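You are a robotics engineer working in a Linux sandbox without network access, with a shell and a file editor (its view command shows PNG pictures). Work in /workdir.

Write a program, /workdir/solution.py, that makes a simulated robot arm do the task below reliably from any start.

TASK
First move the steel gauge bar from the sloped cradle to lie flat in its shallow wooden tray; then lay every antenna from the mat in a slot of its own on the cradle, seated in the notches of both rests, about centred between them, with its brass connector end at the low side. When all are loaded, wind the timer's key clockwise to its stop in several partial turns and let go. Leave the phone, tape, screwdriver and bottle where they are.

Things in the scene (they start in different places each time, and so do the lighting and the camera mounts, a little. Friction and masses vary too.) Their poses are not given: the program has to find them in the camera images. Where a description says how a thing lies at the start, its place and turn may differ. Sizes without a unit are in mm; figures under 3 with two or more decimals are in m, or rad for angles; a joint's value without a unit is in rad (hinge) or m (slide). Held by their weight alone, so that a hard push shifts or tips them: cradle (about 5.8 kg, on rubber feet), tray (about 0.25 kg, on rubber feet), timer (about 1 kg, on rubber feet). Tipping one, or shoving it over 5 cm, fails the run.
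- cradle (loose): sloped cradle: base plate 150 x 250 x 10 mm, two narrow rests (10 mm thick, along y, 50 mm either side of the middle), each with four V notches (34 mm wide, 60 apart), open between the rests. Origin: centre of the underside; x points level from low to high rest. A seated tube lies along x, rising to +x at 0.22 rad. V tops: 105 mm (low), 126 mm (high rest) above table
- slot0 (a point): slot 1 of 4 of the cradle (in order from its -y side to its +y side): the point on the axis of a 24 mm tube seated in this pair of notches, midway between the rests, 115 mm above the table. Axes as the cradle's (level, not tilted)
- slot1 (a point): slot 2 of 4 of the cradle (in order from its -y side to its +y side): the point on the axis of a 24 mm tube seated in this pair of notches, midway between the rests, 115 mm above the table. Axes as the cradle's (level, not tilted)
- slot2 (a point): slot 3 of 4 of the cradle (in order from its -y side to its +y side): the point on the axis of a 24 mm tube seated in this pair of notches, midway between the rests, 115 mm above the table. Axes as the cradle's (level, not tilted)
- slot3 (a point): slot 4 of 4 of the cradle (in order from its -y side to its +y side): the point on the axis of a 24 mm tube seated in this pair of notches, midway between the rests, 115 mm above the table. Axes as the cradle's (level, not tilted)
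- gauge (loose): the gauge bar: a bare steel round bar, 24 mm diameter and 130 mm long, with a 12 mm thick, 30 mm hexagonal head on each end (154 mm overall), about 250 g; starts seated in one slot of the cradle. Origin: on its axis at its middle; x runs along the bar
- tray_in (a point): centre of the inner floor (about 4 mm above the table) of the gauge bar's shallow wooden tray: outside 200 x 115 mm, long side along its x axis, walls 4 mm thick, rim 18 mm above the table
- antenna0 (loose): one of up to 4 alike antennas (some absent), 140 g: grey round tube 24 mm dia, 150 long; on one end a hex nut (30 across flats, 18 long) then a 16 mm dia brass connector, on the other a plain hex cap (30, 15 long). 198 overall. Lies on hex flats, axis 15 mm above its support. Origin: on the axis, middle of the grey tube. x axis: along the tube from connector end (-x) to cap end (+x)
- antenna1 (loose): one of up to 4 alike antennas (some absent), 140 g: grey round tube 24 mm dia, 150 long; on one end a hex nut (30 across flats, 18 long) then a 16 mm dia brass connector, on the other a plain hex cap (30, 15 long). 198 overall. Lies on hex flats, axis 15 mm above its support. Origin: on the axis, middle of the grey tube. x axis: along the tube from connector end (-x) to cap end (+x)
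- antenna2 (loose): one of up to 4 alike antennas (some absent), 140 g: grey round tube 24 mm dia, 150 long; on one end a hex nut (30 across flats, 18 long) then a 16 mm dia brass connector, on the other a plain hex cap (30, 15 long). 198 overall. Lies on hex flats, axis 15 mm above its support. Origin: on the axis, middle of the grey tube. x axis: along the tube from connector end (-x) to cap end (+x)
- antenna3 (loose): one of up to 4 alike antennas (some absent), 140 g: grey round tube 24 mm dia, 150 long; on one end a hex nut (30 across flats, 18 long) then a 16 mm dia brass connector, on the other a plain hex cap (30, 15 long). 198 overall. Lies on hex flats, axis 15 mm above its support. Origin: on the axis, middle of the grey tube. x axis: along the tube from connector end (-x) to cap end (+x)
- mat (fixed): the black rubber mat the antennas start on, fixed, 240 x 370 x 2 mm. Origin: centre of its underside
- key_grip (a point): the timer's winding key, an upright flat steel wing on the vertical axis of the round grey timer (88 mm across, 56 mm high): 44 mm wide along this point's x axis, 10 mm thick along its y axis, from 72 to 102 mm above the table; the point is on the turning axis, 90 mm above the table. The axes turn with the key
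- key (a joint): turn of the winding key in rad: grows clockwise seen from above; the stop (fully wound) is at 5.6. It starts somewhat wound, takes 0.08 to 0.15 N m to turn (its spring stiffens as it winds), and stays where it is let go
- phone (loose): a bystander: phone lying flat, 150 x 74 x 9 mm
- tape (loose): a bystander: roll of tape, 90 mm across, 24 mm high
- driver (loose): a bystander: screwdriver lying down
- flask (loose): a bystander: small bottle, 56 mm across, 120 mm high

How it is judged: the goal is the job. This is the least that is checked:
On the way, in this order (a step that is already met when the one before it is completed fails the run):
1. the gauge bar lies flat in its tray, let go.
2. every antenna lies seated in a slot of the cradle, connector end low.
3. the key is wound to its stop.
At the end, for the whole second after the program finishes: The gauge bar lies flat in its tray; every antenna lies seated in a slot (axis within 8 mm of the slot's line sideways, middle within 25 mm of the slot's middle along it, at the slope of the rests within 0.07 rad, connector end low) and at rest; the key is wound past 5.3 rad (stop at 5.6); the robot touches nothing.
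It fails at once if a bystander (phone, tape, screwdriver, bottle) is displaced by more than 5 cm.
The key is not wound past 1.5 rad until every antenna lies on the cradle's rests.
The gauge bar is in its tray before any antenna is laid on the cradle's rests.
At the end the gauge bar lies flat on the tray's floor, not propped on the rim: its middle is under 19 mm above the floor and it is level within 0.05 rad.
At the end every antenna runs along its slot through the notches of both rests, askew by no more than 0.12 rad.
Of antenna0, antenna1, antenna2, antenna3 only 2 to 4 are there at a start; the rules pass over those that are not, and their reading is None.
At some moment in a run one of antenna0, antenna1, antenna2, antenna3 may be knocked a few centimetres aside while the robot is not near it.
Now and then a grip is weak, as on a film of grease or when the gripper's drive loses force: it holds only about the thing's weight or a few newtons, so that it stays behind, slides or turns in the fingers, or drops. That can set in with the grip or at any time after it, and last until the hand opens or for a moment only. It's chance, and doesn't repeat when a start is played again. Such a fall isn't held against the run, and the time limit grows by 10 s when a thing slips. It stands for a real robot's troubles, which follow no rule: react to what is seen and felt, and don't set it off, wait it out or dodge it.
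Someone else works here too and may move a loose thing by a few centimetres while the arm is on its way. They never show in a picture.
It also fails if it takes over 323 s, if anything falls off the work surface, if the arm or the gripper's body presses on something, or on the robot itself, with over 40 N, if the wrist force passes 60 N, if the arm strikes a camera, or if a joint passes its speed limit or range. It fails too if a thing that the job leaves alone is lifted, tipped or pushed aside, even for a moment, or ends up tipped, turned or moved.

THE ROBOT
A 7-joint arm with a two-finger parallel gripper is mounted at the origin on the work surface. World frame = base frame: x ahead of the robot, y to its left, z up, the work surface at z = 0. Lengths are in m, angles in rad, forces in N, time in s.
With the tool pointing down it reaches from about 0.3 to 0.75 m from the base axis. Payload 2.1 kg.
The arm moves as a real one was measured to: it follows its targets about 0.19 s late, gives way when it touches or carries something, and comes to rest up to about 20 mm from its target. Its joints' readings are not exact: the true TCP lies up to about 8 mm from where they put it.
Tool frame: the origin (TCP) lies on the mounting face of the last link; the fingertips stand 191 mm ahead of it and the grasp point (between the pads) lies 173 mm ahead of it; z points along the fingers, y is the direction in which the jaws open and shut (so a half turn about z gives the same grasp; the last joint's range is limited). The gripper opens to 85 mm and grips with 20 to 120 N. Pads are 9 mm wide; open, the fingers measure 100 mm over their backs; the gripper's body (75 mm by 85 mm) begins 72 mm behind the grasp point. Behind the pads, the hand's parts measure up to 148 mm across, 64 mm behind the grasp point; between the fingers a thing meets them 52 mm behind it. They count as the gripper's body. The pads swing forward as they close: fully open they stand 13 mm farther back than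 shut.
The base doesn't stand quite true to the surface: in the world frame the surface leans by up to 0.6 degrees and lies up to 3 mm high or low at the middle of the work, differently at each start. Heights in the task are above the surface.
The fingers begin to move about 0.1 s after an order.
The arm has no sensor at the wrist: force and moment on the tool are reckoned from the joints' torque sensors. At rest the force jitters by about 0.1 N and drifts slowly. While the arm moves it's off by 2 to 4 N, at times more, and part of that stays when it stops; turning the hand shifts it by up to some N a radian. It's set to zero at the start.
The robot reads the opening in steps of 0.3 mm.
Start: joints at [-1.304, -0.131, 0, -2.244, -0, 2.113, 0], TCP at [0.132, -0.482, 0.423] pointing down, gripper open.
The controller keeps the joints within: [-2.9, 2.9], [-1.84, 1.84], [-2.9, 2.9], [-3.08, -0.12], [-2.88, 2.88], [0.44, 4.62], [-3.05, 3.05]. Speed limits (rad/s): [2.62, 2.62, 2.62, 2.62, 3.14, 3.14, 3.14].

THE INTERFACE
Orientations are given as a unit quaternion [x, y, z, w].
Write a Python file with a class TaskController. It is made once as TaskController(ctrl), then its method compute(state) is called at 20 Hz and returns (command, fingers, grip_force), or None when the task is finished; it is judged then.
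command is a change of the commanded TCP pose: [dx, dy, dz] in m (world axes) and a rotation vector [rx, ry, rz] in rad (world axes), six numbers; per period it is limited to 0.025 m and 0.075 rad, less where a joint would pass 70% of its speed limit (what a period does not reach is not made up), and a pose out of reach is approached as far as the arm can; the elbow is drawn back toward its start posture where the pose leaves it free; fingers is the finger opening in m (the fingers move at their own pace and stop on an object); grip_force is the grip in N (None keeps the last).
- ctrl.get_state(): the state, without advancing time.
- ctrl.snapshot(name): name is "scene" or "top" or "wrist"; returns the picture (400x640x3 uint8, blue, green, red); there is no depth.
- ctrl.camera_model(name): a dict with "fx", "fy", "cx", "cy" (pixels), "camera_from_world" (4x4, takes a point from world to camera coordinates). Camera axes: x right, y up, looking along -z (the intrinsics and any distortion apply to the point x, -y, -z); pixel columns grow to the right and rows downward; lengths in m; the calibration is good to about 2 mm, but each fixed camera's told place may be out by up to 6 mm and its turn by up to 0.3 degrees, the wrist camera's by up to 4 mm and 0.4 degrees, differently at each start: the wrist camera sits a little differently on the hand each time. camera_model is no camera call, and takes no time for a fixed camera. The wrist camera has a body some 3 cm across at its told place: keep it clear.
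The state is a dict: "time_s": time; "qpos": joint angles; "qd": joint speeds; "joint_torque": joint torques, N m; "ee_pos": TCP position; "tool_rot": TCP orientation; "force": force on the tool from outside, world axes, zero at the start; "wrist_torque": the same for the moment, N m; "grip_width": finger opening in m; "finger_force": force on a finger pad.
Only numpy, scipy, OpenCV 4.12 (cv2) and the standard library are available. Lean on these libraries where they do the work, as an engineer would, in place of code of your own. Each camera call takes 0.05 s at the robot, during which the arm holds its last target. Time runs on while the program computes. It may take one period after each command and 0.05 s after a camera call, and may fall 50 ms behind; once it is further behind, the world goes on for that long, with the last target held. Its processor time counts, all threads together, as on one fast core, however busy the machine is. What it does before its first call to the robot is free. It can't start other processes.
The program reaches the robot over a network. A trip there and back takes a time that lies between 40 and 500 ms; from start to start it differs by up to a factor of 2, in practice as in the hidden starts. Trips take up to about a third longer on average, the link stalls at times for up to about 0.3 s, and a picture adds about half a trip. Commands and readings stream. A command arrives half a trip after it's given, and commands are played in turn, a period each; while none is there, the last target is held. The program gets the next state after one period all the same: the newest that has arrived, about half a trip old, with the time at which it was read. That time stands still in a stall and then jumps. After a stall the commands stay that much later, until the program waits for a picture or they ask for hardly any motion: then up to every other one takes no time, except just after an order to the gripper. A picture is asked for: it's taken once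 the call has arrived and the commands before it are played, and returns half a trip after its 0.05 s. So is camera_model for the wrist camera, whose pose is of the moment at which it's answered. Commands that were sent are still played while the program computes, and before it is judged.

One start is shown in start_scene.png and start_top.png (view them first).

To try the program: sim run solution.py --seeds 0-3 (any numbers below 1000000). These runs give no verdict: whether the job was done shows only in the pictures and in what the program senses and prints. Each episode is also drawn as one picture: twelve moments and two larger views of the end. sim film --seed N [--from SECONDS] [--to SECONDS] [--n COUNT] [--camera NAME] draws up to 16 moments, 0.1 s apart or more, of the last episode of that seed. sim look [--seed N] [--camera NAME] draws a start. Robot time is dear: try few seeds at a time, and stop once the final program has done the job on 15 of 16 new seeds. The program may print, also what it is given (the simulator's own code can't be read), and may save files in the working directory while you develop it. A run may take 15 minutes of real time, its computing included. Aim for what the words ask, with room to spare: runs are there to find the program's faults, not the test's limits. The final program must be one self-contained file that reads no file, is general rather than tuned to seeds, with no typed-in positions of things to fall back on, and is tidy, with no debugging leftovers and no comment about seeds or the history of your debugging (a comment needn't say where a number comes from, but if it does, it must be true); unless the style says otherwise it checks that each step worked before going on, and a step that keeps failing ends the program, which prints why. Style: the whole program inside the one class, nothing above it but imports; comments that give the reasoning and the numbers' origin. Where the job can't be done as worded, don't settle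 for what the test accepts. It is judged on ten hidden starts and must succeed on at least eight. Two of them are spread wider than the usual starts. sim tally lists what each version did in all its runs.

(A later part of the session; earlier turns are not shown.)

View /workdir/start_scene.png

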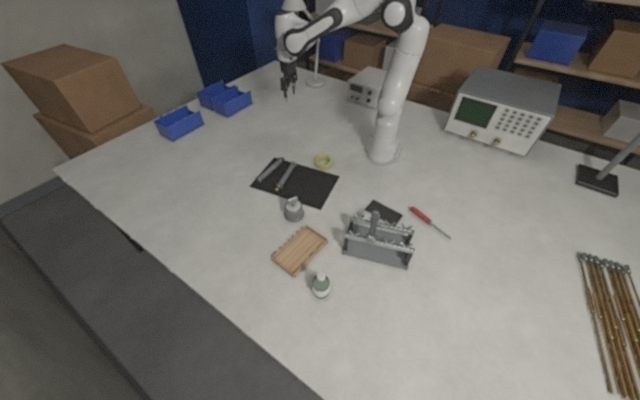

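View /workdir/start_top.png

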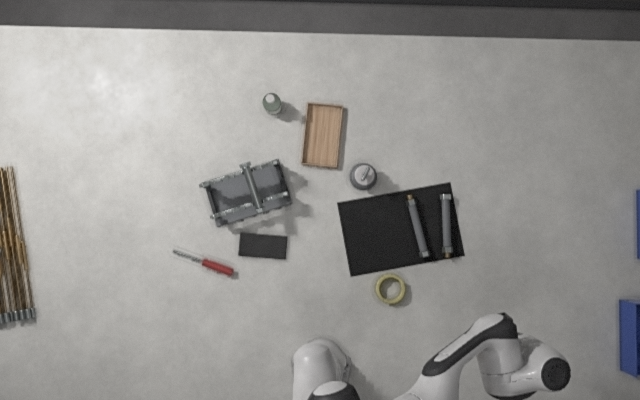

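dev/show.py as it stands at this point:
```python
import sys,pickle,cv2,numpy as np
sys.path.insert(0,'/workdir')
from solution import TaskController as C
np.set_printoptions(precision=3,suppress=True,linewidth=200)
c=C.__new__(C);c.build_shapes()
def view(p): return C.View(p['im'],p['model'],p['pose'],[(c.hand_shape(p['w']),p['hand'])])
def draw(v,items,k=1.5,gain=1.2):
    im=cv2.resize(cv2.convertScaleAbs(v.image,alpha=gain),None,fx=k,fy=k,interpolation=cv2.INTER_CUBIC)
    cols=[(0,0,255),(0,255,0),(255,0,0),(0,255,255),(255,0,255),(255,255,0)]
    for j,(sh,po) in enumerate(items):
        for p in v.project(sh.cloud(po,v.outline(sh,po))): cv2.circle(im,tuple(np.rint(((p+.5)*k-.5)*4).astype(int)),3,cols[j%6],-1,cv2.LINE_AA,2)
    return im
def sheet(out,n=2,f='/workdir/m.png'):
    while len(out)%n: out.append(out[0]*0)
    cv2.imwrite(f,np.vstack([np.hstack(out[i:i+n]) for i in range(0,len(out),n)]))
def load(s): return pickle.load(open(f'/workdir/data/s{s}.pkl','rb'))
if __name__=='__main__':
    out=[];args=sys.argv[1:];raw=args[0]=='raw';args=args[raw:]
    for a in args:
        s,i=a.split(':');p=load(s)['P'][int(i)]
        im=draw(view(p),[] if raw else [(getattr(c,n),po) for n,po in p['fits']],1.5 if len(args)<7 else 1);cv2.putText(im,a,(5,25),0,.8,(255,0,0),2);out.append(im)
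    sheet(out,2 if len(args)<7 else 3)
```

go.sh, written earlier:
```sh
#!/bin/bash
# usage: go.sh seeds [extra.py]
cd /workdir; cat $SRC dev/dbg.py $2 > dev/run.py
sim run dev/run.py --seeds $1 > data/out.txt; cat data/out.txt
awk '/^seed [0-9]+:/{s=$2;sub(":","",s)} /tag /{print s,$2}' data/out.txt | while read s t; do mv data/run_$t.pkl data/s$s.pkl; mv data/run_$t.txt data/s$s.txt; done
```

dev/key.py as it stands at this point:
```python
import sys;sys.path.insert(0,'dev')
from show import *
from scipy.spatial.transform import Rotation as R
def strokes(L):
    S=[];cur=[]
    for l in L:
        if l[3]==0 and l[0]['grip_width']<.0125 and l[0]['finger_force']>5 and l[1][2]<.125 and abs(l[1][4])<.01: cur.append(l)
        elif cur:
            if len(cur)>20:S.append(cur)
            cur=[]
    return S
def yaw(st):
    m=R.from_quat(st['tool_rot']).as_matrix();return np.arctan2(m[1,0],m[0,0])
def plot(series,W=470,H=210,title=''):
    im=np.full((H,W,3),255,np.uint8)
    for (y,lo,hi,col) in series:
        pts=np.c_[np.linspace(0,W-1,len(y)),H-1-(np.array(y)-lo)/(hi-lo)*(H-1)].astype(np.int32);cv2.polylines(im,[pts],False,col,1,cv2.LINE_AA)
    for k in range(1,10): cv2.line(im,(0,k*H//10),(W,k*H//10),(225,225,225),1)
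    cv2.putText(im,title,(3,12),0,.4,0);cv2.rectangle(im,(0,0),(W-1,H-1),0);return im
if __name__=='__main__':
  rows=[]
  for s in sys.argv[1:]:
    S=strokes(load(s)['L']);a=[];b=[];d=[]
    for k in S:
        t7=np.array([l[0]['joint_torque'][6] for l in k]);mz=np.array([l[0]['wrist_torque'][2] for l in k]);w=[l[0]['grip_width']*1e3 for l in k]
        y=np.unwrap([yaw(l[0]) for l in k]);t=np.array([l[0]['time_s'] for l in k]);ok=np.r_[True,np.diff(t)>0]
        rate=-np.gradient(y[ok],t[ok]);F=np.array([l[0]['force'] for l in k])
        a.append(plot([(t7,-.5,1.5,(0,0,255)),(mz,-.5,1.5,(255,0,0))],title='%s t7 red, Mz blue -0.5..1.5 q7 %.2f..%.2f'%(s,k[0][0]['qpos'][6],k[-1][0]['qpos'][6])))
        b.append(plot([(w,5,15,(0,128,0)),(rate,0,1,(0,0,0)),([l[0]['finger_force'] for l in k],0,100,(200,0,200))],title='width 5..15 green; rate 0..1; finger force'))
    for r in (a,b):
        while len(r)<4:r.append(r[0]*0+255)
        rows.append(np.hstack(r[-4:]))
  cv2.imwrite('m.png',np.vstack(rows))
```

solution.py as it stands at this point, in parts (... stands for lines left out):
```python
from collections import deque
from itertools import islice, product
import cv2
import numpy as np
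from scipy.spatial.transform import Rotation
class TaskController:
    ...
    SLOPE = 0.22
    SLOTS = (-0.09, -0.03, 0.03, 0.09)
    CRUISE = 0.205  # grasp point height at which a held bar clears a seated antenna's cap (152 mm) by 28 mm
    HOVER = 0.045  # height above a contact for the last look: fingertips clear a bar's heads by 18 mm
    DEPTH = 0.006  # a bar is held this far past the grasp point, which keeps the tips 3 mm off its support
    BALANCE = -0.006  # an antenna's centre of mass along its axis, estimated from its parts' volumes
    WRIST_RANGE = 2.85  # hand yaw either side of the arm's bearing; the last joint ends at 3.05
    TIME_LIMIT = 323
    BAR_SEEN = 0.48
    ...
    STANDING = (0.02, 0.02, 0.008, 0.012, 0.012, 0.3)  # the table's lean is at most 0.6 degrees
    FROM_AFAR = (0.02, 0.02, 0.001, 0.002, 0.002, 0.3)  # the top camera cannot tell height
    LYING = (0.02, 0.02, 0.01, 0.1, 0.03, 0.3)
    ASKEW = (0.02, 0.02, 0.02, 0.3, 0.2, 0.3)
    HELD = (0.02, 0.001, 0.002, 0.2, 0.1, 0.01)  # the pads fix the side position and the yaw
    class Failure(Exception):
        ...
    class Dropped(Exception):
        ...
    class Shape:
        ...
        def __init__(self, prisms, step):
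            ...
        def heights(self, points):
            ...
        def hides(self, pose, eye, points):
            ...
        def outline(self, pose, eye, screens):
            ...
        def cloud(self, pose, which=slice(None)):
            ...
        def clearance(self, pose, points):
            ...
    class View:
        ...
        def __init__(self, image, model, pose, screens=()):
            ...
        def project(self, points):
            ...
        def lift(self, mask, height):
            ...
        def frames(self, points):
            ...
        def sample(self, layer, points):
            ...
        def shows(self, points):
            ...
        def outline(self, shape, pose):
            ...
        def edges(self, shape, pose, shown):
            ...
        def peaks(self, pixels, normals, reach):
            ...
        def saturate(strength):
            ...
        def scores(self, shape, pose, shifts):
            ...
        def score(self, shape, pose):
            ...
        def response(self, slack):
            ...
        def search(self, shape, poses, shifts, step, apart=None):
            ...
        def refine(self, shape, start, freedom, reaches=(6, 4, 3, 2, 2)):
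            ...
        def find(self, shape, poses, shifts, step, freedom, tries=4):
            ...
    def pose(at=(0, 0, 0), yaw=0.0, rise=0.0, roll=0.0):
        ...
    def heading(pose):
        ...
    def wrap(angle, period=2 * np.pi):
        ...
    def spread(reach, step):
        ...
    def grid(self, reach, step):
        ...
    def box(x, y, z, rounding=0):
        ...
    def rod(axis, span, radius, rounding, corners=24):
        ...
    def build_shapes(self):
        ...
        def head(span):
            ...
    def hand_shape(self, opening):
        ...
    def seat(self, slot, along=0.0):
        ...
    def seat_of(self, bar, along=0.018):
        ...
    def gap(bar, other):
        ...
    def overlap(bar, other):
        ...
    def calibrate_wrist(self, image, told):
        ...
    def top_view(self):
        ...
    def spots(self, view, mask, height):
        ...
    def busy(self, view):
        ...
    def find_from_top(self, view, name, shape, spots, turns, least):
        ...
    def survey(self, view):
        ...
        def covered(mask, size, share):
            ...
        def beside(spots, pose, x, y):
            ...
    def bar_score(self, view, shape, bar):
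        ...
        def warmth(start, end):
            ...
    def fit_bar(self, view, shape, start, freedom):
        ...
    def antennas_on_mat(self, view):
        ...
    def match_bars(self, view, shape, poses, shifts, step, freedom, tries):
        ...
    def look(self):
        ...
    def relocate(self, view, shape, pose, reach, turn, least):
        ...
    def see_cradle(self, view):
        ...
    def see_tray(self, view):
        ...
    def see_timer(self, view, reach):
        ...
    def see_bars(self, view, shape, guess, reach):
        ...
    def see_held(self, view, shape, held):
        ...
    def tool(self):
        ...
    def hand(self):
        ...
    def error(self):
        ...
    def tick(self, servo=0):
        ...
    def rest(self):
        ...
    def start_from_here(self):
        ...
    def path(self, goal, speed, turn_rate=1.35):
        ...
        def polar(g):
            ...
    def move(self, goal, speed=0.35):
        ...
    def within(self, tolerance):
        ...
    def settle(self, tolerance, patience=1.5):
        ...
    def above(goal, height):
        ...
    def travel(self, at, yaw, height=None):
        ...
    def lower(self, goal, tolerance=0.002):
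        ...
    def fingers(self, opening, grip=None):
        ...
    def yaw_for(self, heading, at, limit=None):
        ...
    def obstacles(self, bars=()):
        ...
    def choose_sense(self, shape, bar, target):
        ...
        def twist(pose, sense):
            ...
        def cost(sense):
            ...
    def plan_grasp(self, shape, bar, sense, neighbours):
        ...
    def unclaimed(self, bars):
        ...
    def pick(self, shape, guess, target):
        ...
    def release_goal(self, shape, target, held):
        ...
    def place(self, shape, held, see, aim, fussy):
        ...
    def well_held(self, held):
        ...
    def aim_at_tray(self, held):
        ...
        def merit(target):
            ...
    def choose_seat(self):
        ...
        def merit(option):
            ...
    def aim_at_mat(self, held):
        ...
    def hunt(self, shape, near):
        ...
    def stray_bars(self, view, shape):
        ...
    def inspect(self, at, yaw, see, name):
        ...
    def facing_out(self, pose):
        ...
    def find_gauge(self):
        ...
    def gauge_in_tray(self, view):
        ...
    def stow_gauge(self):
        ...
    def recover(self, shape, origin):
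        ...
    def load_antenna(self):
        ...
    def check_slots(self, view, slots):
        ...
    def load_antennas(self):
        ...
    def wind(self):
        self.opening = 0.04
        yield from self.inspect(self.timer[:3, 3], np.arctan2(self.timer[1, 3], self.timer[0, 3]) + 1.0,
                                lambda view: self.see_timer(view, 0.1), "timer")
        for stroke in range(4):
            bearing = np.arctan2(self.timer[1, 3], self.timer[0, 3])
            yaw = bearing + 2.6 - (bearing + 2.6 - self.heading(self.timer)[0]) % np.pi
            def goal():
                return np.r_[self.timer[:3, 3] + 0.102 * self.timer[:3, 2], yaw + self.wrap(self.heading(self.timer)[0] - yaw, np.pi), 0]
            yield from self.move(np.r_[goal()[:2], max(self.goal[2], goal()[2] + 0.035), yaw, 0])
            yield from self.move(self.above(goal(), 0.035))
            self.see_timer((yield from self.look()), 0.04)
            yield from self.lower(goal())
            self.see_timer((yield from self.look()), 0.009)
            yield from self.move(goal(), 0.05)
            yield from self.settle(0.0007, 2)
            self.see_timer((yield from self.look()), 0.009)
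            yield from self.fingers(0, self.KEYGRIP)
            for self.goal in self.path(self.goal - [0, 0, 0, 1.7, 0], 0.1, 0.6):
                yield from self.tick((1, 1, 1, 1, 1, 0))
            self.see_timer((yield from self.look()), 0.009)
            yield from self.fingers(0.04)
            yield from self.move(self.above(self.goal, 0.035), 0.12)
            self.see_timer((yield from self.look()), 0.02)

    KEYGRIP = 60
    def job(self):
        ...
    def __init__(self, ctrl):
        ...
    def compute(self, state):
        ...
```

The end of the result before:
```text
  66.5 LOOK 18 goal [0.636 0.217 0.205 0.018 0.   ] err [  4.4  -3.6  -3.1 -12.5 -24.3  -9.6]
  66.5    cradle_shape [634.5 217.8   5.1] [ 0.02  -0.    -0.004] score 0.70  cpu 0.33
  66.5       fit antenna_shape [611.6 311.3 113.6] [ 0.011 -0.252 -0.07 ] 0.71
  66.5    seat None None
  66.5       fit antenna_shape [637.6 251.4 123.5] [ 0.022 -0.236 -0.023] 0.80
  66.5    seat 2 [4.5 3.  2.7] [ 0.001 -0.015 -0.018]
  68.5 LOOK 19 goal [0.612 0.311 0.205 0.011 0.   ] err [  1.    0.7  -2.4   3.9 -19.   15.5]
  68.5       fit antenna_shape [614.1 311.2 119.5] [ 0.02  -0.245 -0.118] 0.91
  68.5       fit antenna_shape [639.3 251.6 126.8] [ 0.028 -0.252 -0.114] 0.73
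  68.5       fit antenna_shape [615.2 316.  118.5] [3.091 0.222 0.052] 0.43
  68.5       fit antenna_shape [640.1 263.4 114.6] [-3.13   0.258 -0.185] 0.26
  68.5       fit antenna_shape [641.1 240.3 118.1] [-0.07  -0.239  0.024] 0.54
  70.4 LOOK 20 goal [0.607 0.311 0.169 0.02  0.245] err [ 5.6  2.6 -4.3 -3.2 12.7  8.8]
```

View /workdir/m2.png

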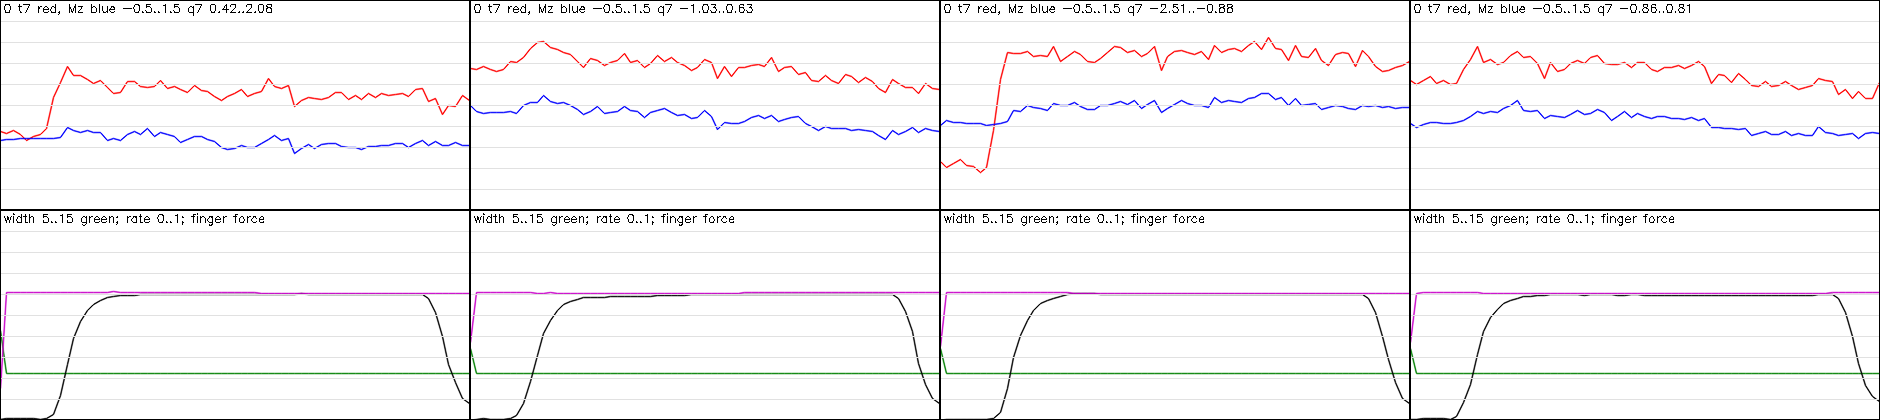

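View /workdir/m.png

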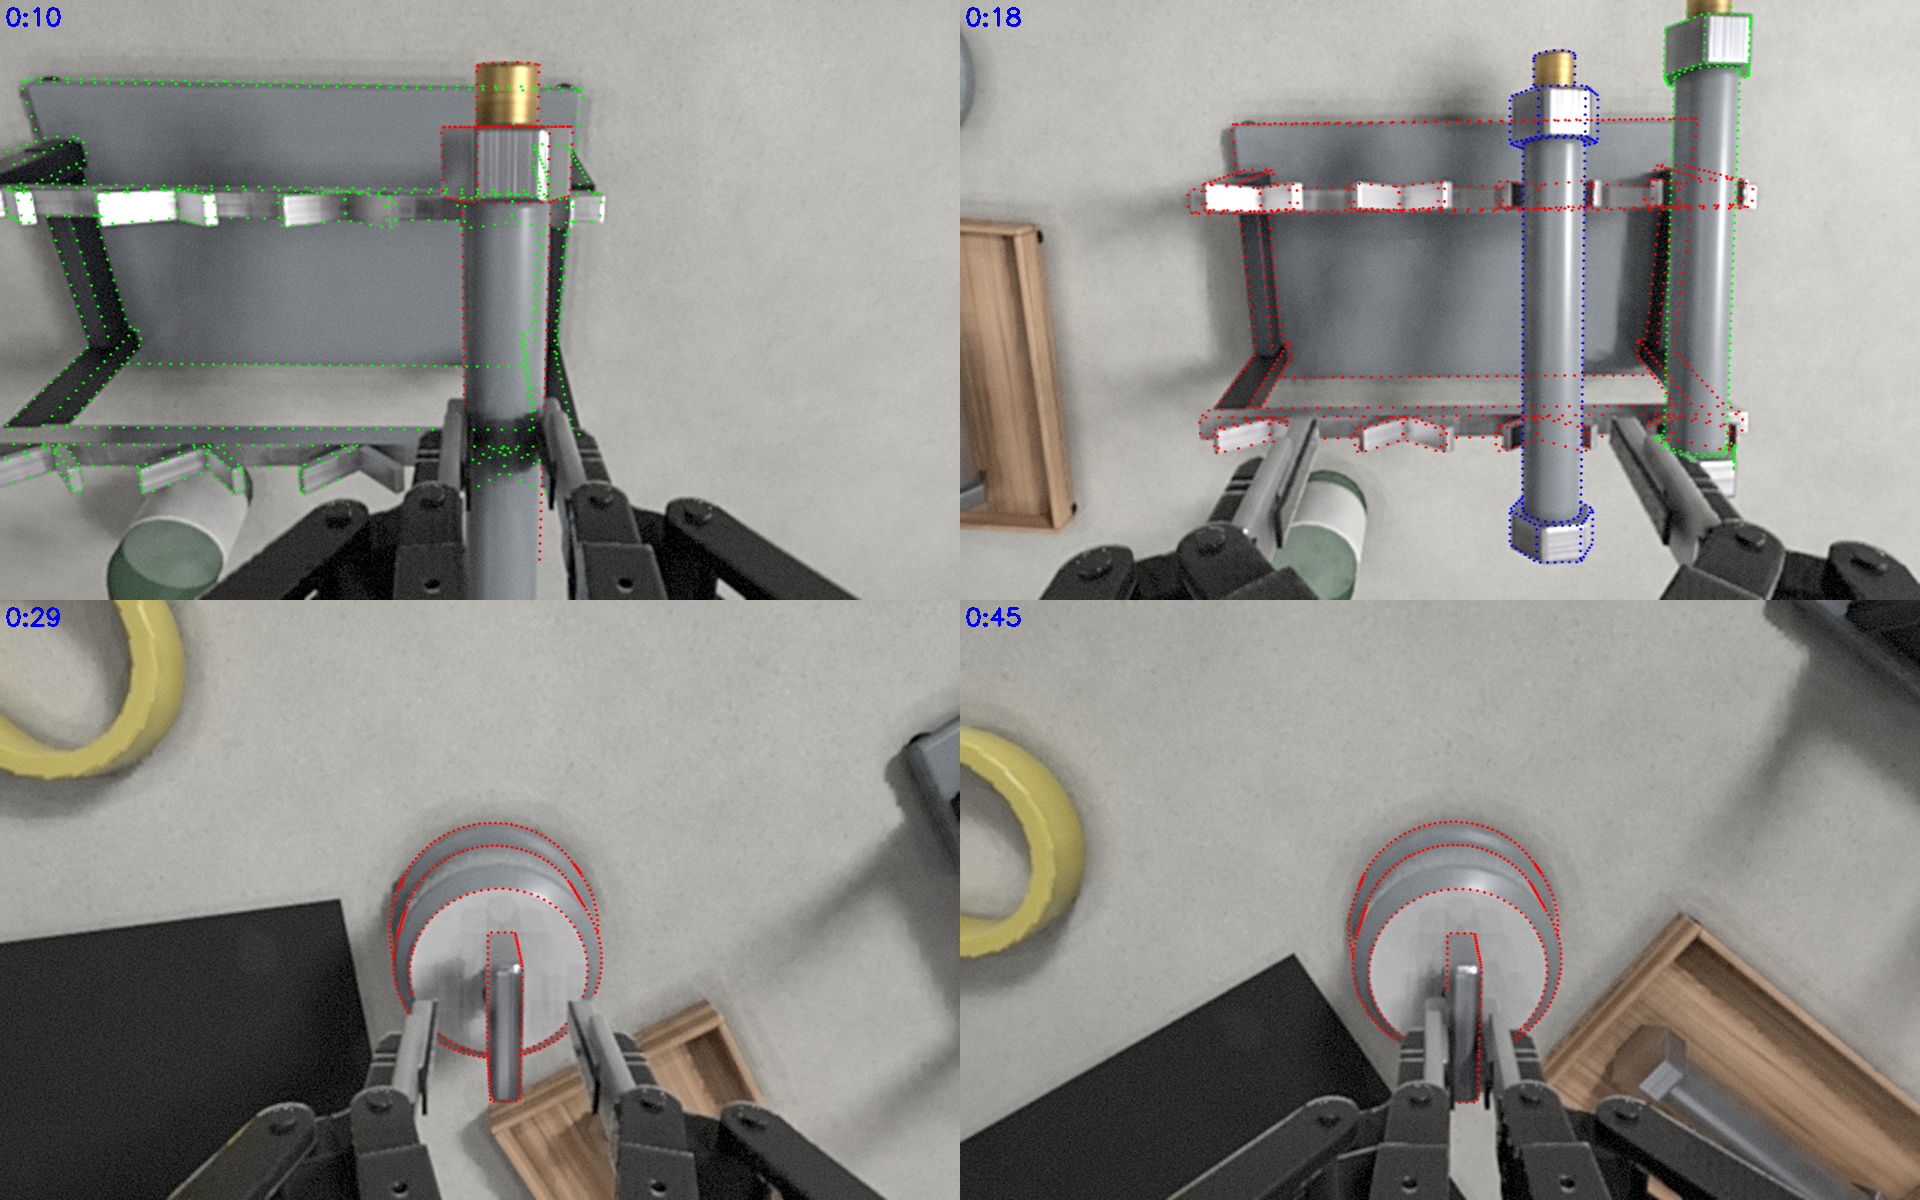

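```bash
cd /workdir; python3 - <<'E'
s=open('dev/key.py').read()
s=s.replace("    for r in (a,b):","""        m=ok&(np.arange(len(t))>12);good=np.flatnonzero(ok)[rate>.9*np.percentile(rate,80)];g=np.array([l[1][3] for l in k]);r0=-np.diff(g).min()*20
        res=(y+r0*t);res=(res-res[good[min(4,len(good)-1)]])*1e3
        d.append(plot([(np.clip(res,-10,40),-10,40,(0,0,0)),(F[:,2],-10,40,(0,0,255)),(np.hypot(*(F-F[0])[:,:2].T),-10,40,(255,0,0))],title='lag mrad -10..40, Fz red, Flat blue'))
    for r in (a,b,d):""")
open('dev/key.py','w').write(s)
E
python3 dev/key.py 0
```

View /workdir/m.png

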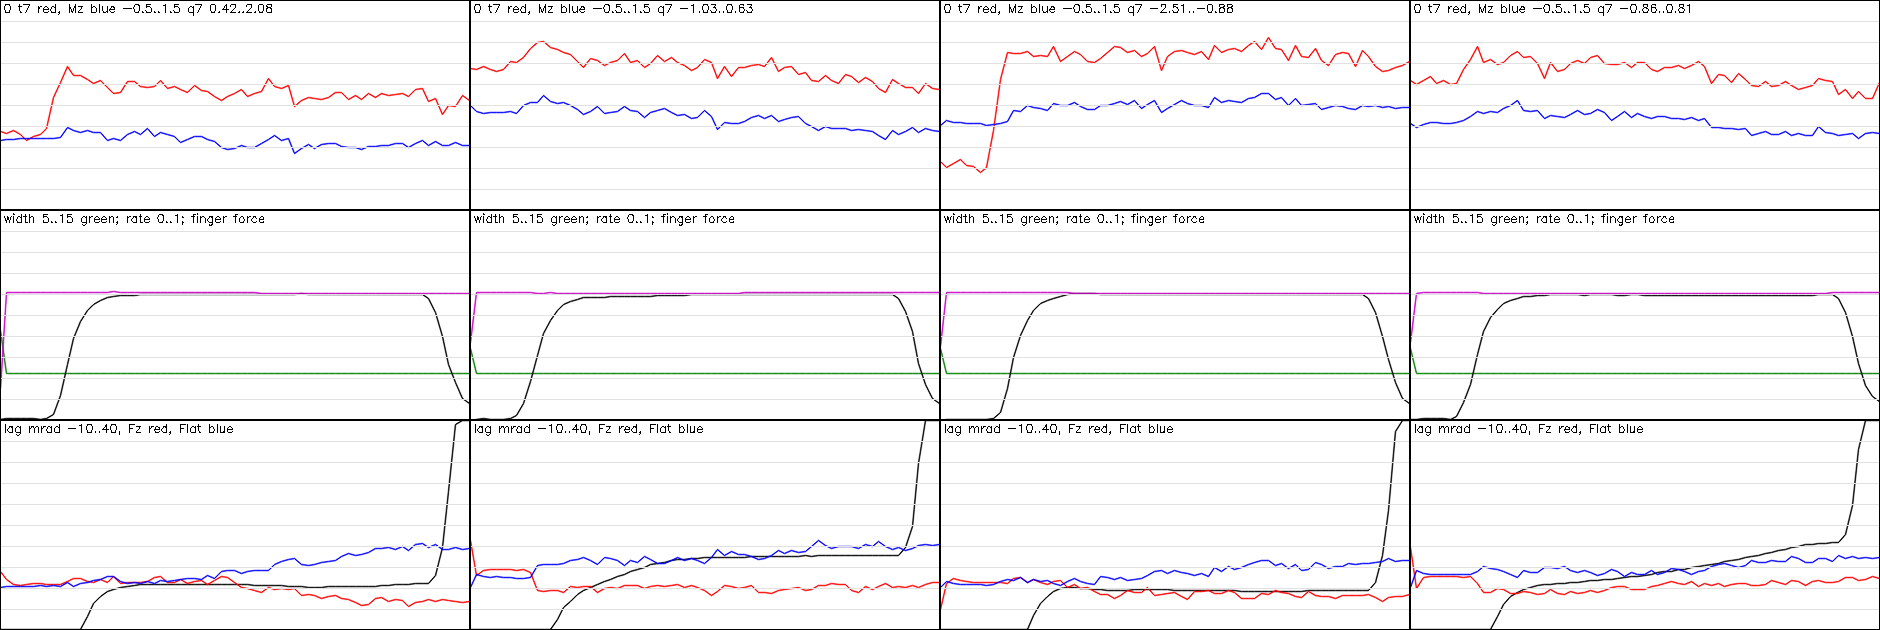

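```bash
cd /workdir; python3 - <<'E'
s=open('solution.py').read()
s=s.replace('''            for self.goal in self.path(self.goal - [0, 0, 0, 1.7, 0], 0.1, 0.6):
                yield from self.tick((1, 1, 1, 1, 1, 0))
            self.see_timer((yield from self.look()), 0.009)
''','''            yield from self.move(self.above(self.goal, -0.02), 0.06)
            for self.goal in self.path(self.goal - [0, 0, 0, 1.55, 0], 0.1, 0.5):
                yield from self.tick()
            self.see_timer((yield from self.look()), 0.009)
            yield from self.move(self.above(self.goal, 0.02), 0.06)
            yield from self.rest()
''')
open('solution.py','w').write(s)
E
cat > dev/x_key.py <<'E'
    def find_gauge(s): yield from ()
    def stow_gauge(s): yield from ()
    def load_antennas(s): yield from ()
E
time dev/go.sh 0-1 dev/x_key.py; python3 dev/key.py 0 1; grep -v '  fit' data/s1.txt
```

View /workdir/m.png

```text
seed 0: ran (65.63 s, 2.97 s of it while the program computed)
  peaks (forces smoothed over 0.04 s; joint_speed as a share of its limit): {'wrist_N': 18.49, 'joint_speed': 0.43}
  printed:
    tag 98478e84 cpu 5.0
seed 1: ran (61.3 s, 2.98 s of it while the program computed)
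  peaks (forces smoothed over 0.04 s; joint_speed as a share of its limit): {'wrist_N': 22.62, 'joint_speed': 0.42}; upsets: ['antenna2 knocked at 38.8 s']
  printed:
    tag 131ef214 cpu 5.0
seed 0 drawn, picture: /workdir/pics/film_18_0.png
seed 1 drawn, picture: /workdir/pics/film_18_1.png
2 run
   0.4 calib [-1.982  2.785 -1.177] lag 7
   4.8 LOOK 0 goal [0.401 0.123 0.205 1.297 0.   ] err [  0.    3.9   0.2  12.2  26.7 -11.1]
   4.8    timer_shape [410.1 102.9   0.3] [-0.35  -0.006 -0.027] score 0.76  cpu 0.18
   7.5 LOOK 1 goal [0.41  0.106 0.137 2.791 0.   ] err [ -5.6   0.6  -5.3  -1.3  34.4 -17.9]
   7.5    timer_shape [408.6 106.5   0.3] [-0.359 -0.005 -0.014] score 0.75  cpu 0.10
   8.4 settle True 0.5s [-2.8 -0.2  1.1  0.  29.9 -6. ]
   9.5 lower True err [-1.6 -0.7 -1.3 -0.5  4.5  3.1] dF [ 0.532  1.068 -0.71 ]
   9.7 LOOK 2 goal [0.409 0.108 0.102 2.782 0.   ] err [-1.2 -0.6 -1.1 -0.2  3.   3.4]
   9.7    timer_shape [408.4 108.4   0.7] [-0.302 -0.007 -0.009] score 0.71  cpu 0.09
  12.3 settle True 2.4s [ 0.3 -0.4 -0.8 -2.5 -1.2  1.6]
  12.6 LOOK 3 goal [0.408 0.109 0.103 2.84  0.   ] err [ 0.5 -0.4 -0.6 -2.3 -1.7  1.5]
  12.6    timer_shape [408.4 108.2   0.6] [-0.36  -0.006 -0.01 ] score 0.72  cpu 0.09
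  13.2 fingers (0, 60) 7.2 0.7s F 60
  17.5 LOOK 4 goal [0.408 0.109 0.083 1.29  0.   ] err [ 2.2  0.3 19.4  2.1 -9.5 41.6]
  17.5    timer_shape [410.4 108.7   0.3] [-1.815 -0.017  0.009] score 0.69  cpu 0.10
  18.9 fingers (0.04,) 40.0 0.5s F 0
  20.0 LOOK 5 goal [0.408 0.109 0.138 1.29  0.   ] err [ 11.1   1.    1.5   9.3 -39.4  33.8]
  20.0    timer_shape [411.2 107.    0. ] [-1.823 -0.017  0.01 ] score 0.73  cpu 0.10
  20.9 LOOK 6 goal [0.411 0.109 0.137 1.319 0.   ] err [  8.7   1.1   2.2  10.  -39.3   4. ]
  20.9    timer_shape [411.1 107.1  -0.3] [-1.827 -0.018  0.012] score 0.73  cpu 0.10
  22.2 settle True 1.0s [  4.6  -0.2   1.1   5.2 -19.7   7.6]
  23.3 lower True err [-0.3 -0.5  0.6 -2.5 14.2  8.4] dF [1.838 1.591 1.339]
  23.5 LOOK 7 goal [0.41  0.109 0.102 1.315 0.   ] err [ 0.7  0.1  0.9 -1.5 10.   6.1]
  23.5    timer_shape [411.  108.6   0.6] [-1.824 -0.017  0.012] score 0.70  cpu 0.10
  24.1 settle True 0.3s [ 0.5 -0.   0.  -1.5  9.8  5.5]
  24.4 LOOK 8 goal [0.41  0.111 0.103 1.318 0.   ] err [ 0.5  0.1  0.  -1.5  9.9  5.8]
  24.4    timer_shape [410.9 108.5   0.5] [-1.827 -0.016  0.011] score 0.71  cpu 0.11
  25.0 fingers (0, 60) 7.2 0.7s F 60
  29.3 LOOK 9 goal [ 0.41   0.111  0.083 -0.232  0.   ] err [  3.5  -0.   19.9   2.8 -10.4   6.4]
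  29.3    timer_shape [412.7 109.2  -0.2] [ 2.884 -0.006  0.011] score 0.71  cpu 0.09
  30.7 fingers (0.04,) 40.0 0.4s F 0
  31.8 LOOK 10 goal [ 0.41   0.111  0.138 -0.232  0.   ] err [  6.2   0.6  -2.6   5.2 -22.5   2. ]
  31.8    timer_shape [413.6 107.7  -0.4] [ 2.894 -0.002  0.011] score 0.73  cpu 0.09
  32.7 LOOK 11 goal [ 0.414  0.109  0.137 -0.248  0.   ] err [  2.5   2.3  -1.6   5.1 -22.5   4.6]
  32.7    timer_shape [413.5 107.8  -0.1] [ 2.889 -0.002  0.01 ] score 0.73  cpu 0.10
  33.5 settle True 0.5s [  0.7   1.8   0.3   2.9 -13.3   4.4]
  34.5 lower True err [-0.3  0.   0.1 -1.8  9.2 -0.2] dF [0.509 0.121 1.273]
  34.8 LOOK 12 goal [ 0.414  0.109  0.102 -0.253  0.   ] err [ 0.4  0.2  0.3 -1.2  6.7 -0.3]
  34.8    timer_shape [413.2 109.2   0.2] [ 2.895 -0.003  0.009] score 0.73  cpu 0.09
  37.4 settle True 2.4s [ 0.4  0.5 -0.9  0.2  1.4 -2.6]
  37.6 LOOK 13 goal [ 0.414  0.11   0.102 -0.247  0.   ] err [ 0.4  0.5 -1.   0.2  1.4 -2.6]
  37.6    timer_shape [413.2 109.3   0.2] [ 2.914 -0.003  0.006] score 0.71  cpu 0.12
  38.3 fingers (0, 60) 7.2 0.7s F 60
  42.6 LOOK 14 goal [ 0.414  0.11   0.082 -1.797  0.   ] err [ -1.3  -0.7  18.7  -2.2 -10.5  21. ]
  42.6    timer_shape [412.1 108.7  -0.1] [-1.726 -0.01  -0.001] score 0.70  cpu 0.09
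  43.9 fingers (0.04,) 40.0 0.4s F 0
  45.0 LOOK 15 goal [ 0.414  0.11   0.137 -1.797  0.   ] err [  1.5  -0.4  -1.8  -1.2 -21.5  15.5]
  45.0    timer_shape [412.8 107.1  -0.1] [-1.748 -0.012  0.   ] score 0.75  cpu 0.09
  48.5 LOOK 16 goal [0.413 0.108 0.137 1.394 0.   ] err [  0.9   4.6  -2.9   9.3 -15.7 -16.7]
  48.5    timer_shape [413.9 109.7   0.2] [-1.755 -0.018  0.01 ] score 0.74  cpu 0.10
  49.2 settle True 0.4s [ -0.6   2.8   2.7   5.  -15.8  -3.4]
  50.3 lower True err [-1.5 -0.6  1.2 -5.2  7.8 -0.8] dF [-1.553  0.174  0.836]
  50.5 LOOK 17 goal [0.413 0.112 0.102 1.387 0.   ] err [-0.7 -0.5  1.5 -3.5  5.5 -0.5]
  50.5    timer_shape [413.6 110.3   0.5] [-1.757 -0.018  0.009] score 0.72  cpu 0.09
  52.2 settle True 1.5s [ 0.3  0.1  0.7  0.2 -0.1 -0.2]
  52.5 LOOK 18 goal [0.413 0.112 0.102 1.384 0.   ] err [ 0.1  0.1  0.2  0.1  0.2 -0.1]
  52.5    timer_shape [413.4 110.4   0.3] [-1.757 -0.016  0.009] score 0.73  cpu 0.09
  53.1 fingers (0, 60) 7.2 0.6s F 61
  57.4 LOOK 19 goal [ 0.413  0.112  0.082 -0.166  0.   ] err [ 11.2  -0.3  20.   13.9 -43.3  33.8]
  57.4    timer_shape [424.  110.9  -0.2] [ 3.003 -0.009  0.01 ] score 0.69  cpu 0.09
  58.7 fingers (0.04,) 40.0 0.5s F 0
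  59.8 LOOK 20 goal [ 0.413  0.112  0.137 -0.166  0.   ] err [  6.9  -0.7  -4.8  11.7 -29.6  25.8]
  59.8    timer_shape [425.2 109.2  -0.1] [ 2.991 -0.005  0.012] score 0.74  cpu 0.09

real	1m43.320s
user	0m0.036s
sys	0m0.017s
```

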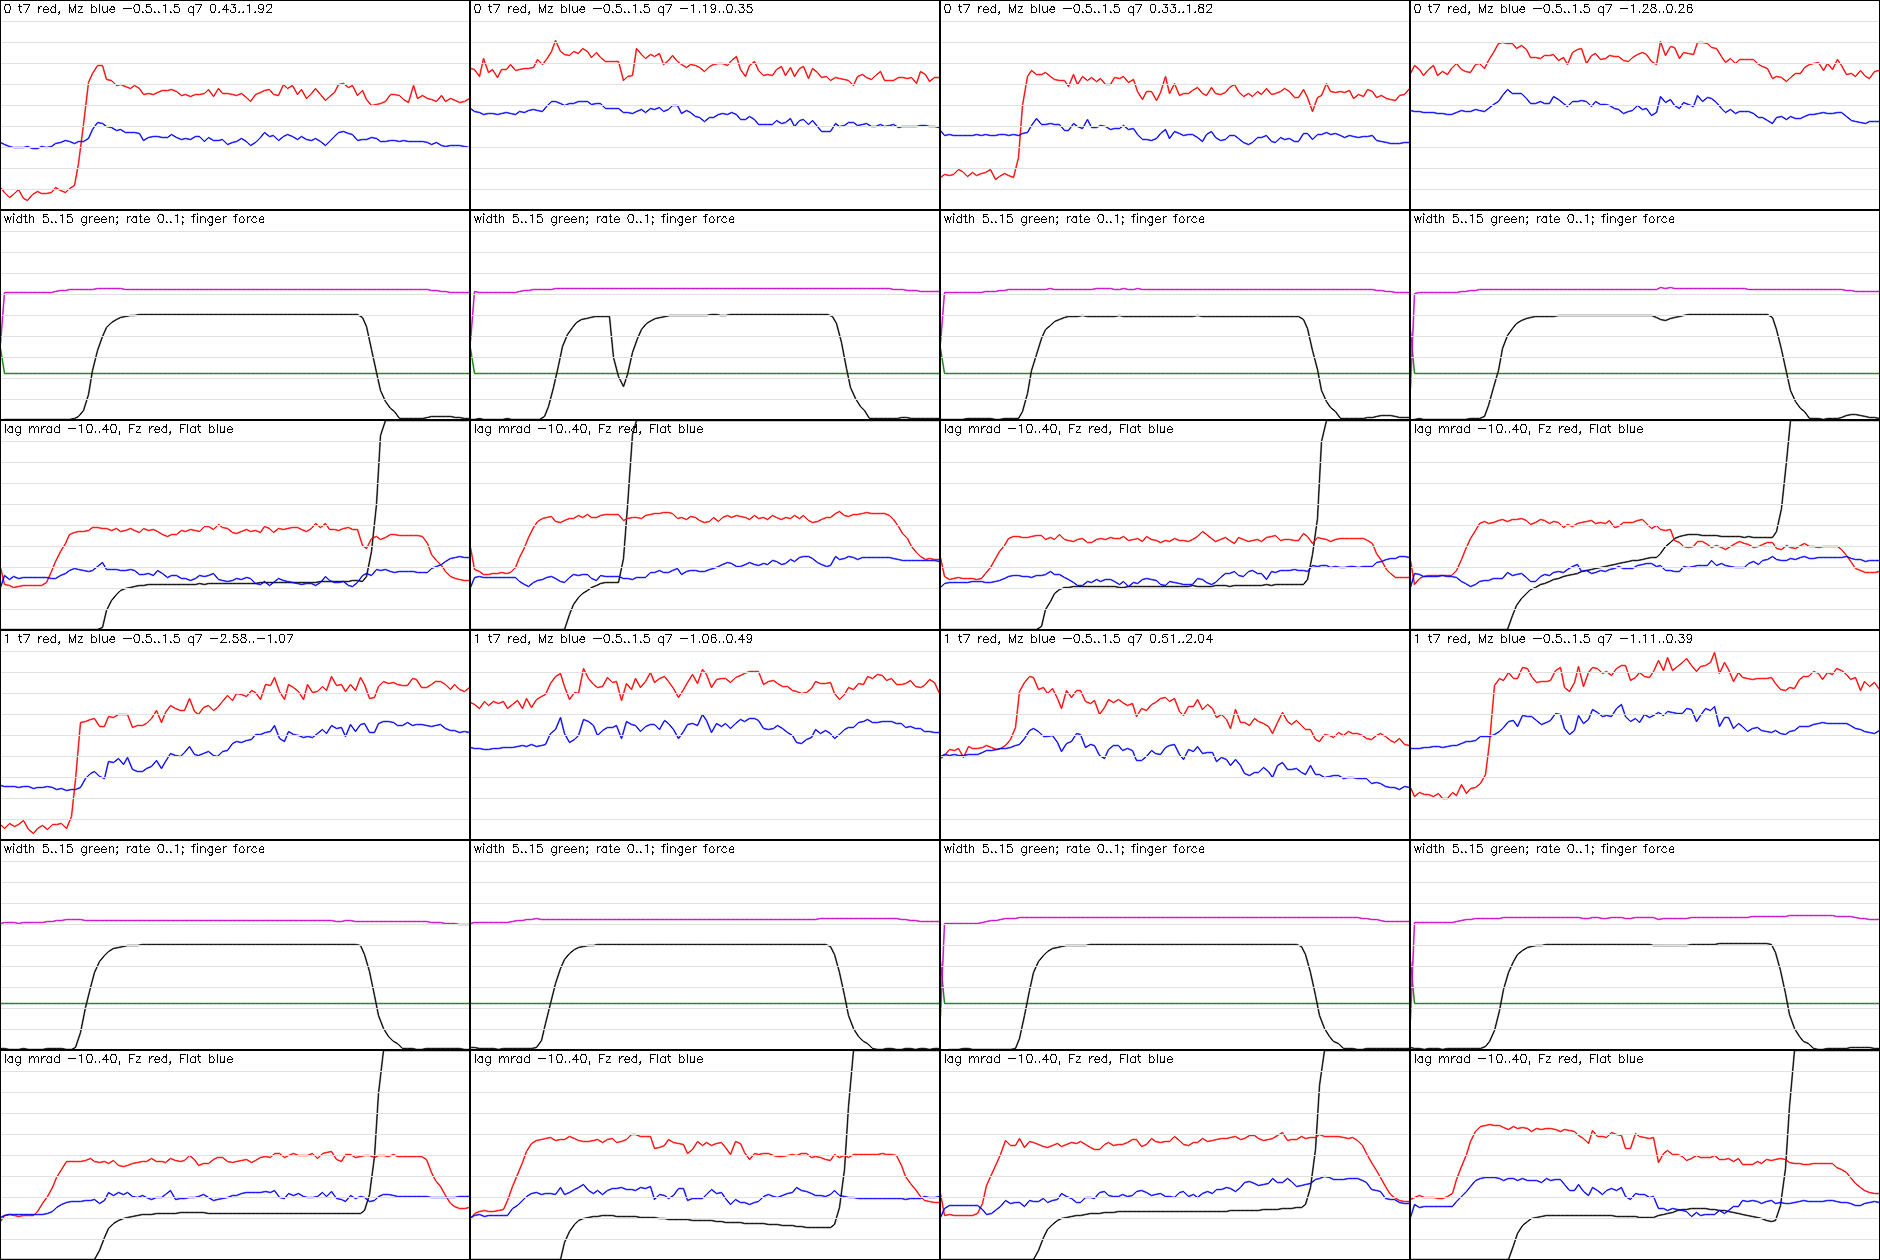

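```bash
cd /workdir; cat > dev/feet.py <<'E'
import sys;sys.path.insert(0,'dev')
from show import *
out=[]
for s in sys.argv[1:]:
  for i,p in enumerate(load(s)['P']):
    f=[x for n,x in p['fits'] if n=='timer_shape']
    if not f or i%5 not in(0,1,4):continue
    v=view(p);a=np.linspace(-.07,.07,300);X,Y=np.meshgrid(a,a)
    pts=f[0][:3,3]+np.stack([-Y,-X,0*X],-1)
    im=cv2.convertScaleAbs(v.sample(p['im'],pts),alpha=1.5);cv2.putText(im,'%s:%d'%(s,i),(3,14),0,.5,(0,0,255));out.append(im)
sheet(out,6)
E
python3 dev/feet.py 0 1
```

View /workdir/m.png

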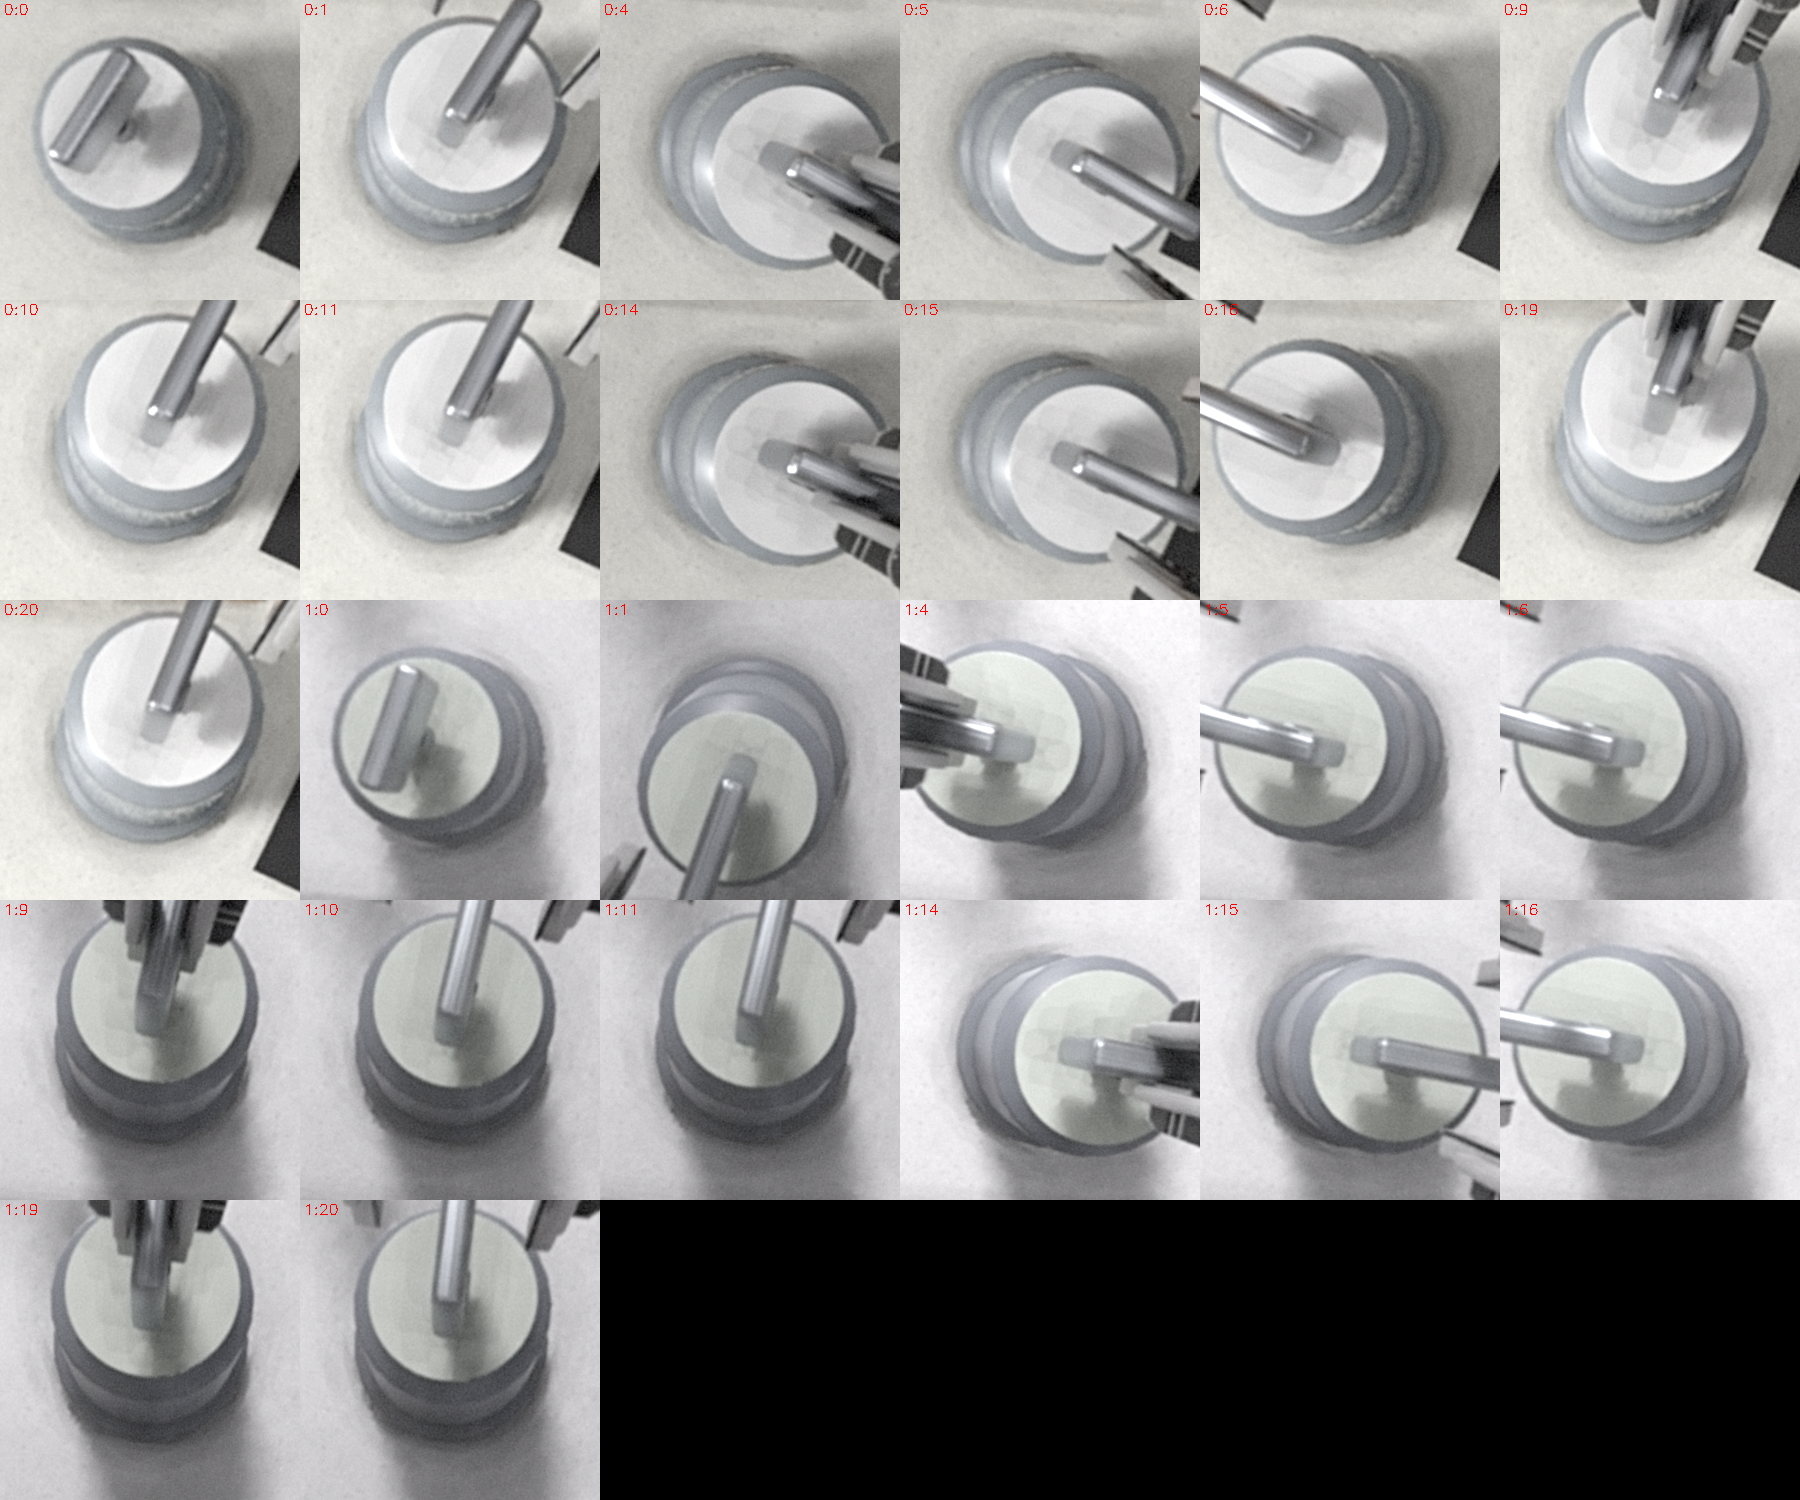

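```bash
cd /workdir; cat > dev/kin.py <<'E'
import sys;sys.path.insert(0,'dev')
from show import *
from key import strokes
from scipy.spatial.transform import Rotation as R
def fk(q):
    T=np.eye(4);Z=[];O=[]
    for qi,(a,d,al) in zip(q,[(0,.333,0),(0,0,-1),(0,.316,1),(.0825,0,1),(-.0825,.384,-1),(0,0,1),(.088,0,1)]):
        T=T@C.pose((a,0,0),roll=al*np.pi/2)@C.pose((0,0,d),qi);Z.append(T[:3,2]);O.append(T[:3,3])
    T=T@C.pose((0,0,.107));return T,np.array(Z),np.array(O)
def J(q,off):
    T,Z,O=fk(q);p=T[:3,3]+off*T[:3,2];return np.vstack([np.cross(Z,p-O).T,Z.T])
for s in (0,1):
  for k in strokes(load(s)['L']):
    q=k[0][0]['qpos'];j=J(q,0);K=j.T@np.diag([750]*3+[15]*3)@j+np.diag([40,30,50,25,35,25,10]);g=J(q,.173);Cm=g@np.linalg.inv(K)@g.T
    F=np.array([l[0]['force'] for l in k]);M=np.array([l[0]['wrist_torque'] for l in k])
    print(s,(fk(q)[0][:3,3]-k[0][0]['ee_pos']).round(4),'defl per 10N',Cm[:,2]*1e4,'dF',F[19]-F[3],'dM',M[19]-M[3])
E
python3 dev/kin.py
cat > dev/x_probe.py <<'E'
    def find_gauge(s): yield from ()
    def stow_gauge(s): yield from ()
    def load_antennas(s): yield from ()
    def wind(s):
        s.opening=.04
        yield from s.inspect(s.timer[:3,3],np.arctan2(s.timer[1,3],s.timer[0,3])+1.0,lambda v:s.see_timer(v,.1),'timer')
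        for press,turns in [(.03,[2.4]),(.03,[2.4]),(.03,[1.3,-.6,1.0]),(.045,[-.6,1.0]),(.015,[-.6,1.0]),(0,[-.6,1.0])]:
            bearing=np.arctan2(s.timer[1,3],s.timer[0,3]);lim=2.7 if turns[0]>2 else 2.0
            yaw=bearing+lim-(bearing+lim-s.heading(s.timer)[0])%np.pi
            goal=lambda:np.r_[s.timer[:3,3]+.1*s.timer[:3,2],yaw+s.wrap(s.heading(s.timer)[0]-yaw,np.pi),0]
            yield from s.move(np.r_[goal()[:2],max(s.goal[2],goal()[2]+.035),yaw,0])
            yield from s.move(s.above(goal(),.035))
            s.see_timer((yield from s.look()),.04)
            yield from s.lower(goal())
            s.see_timer((yield from s.look()),.009)
            yield from s.move(goal(),.05);yield from s.settle(.001)
            yield from s.fingers(0,80)
            out=np.r_[np.cos(bearing),np.sin(bearing),0];side=np.r_[-np.sin(bearing),np.cos(bearing),0]
            for u in np.r_[np.ones(12)/12,np.zeros(8)]:
                s.trim=s.trim+u*press*np.r_[-.35*out+[0,0,-1],1.3*side];yield from s.tick()
            for a in turns:
                for s.goal in s.path(s.goal-[0,0,0,a,0],.1,.4): yield from s.tick()
                yield from s.rest()
            for u in np.r_[np.ones(12)/12,np.zeros(8)]:
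                s.trim=s.trim-u*press*np.r_[-.35*out+[0,0,-1],1.3*side];yield from s.tick()
            yield from s.fingers(.04)
            yield from s.move(s.above(s.goal,.035),.12)
            s.see_timer((yield from s.look()),.02)
E
```

```text
0 [0. 0. 0.] defl per 10N [  3.912  -0.716  11.122  -2.972 -14.972  -0.005] dF [-4.394  1.721 13.649] dM [0.517 1.299 0.088]
0 [0. 0. 0.] defl per 10N [  3.926  -0.656  11.119  -2.657 -15.033   0.015] dF [-4.266  0.757 12.663] dM [0.339 1.272 0.128]
0 [ 0. -0.  0.] defl per 10N [  3.93   -0.532  11.127  -1.914 -15.114   0.016] dF [-3.066  0.009 10.004] dM [0.057 0.993 0.033]
0 [0. 0. 0.] defl per 10N [  3.831  -0.667  11.131  -2.758 -14.697   0.012] dF [-4.162  2.08  13.485] dM [0.648 1.337 0.108]
1 [-0.  0.  0.] defl per 10N [  4.805   1.271  10.137   4.579 -17.401   0.038] dF [-3.972 -0.07  13.658] dM [-0.23   1.161  0.129]
1 [0. 0. 0.] defl per 10N [  4.666   1.208  10.127   4.291 -16.904  -0.02 ] dF [-6.991 -1.736 16.946] dM [-0.508  1.897  0.307]
1 [ 0. -0.  0.] defl per 10N [  4.719   1.232  10.173   4.425 -17.131  -0.01 ] dF [-6.279  0.105 17.69 ] dM [-0.376  1.701  0.232]
1 [-0. -0.  0.] defl per 10N [  4.662   1.535  10.172   6.006 -16.775   0.026] dF [-6.68  -1.767 17.139] dM [-0.324  1.892  0.152]
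```

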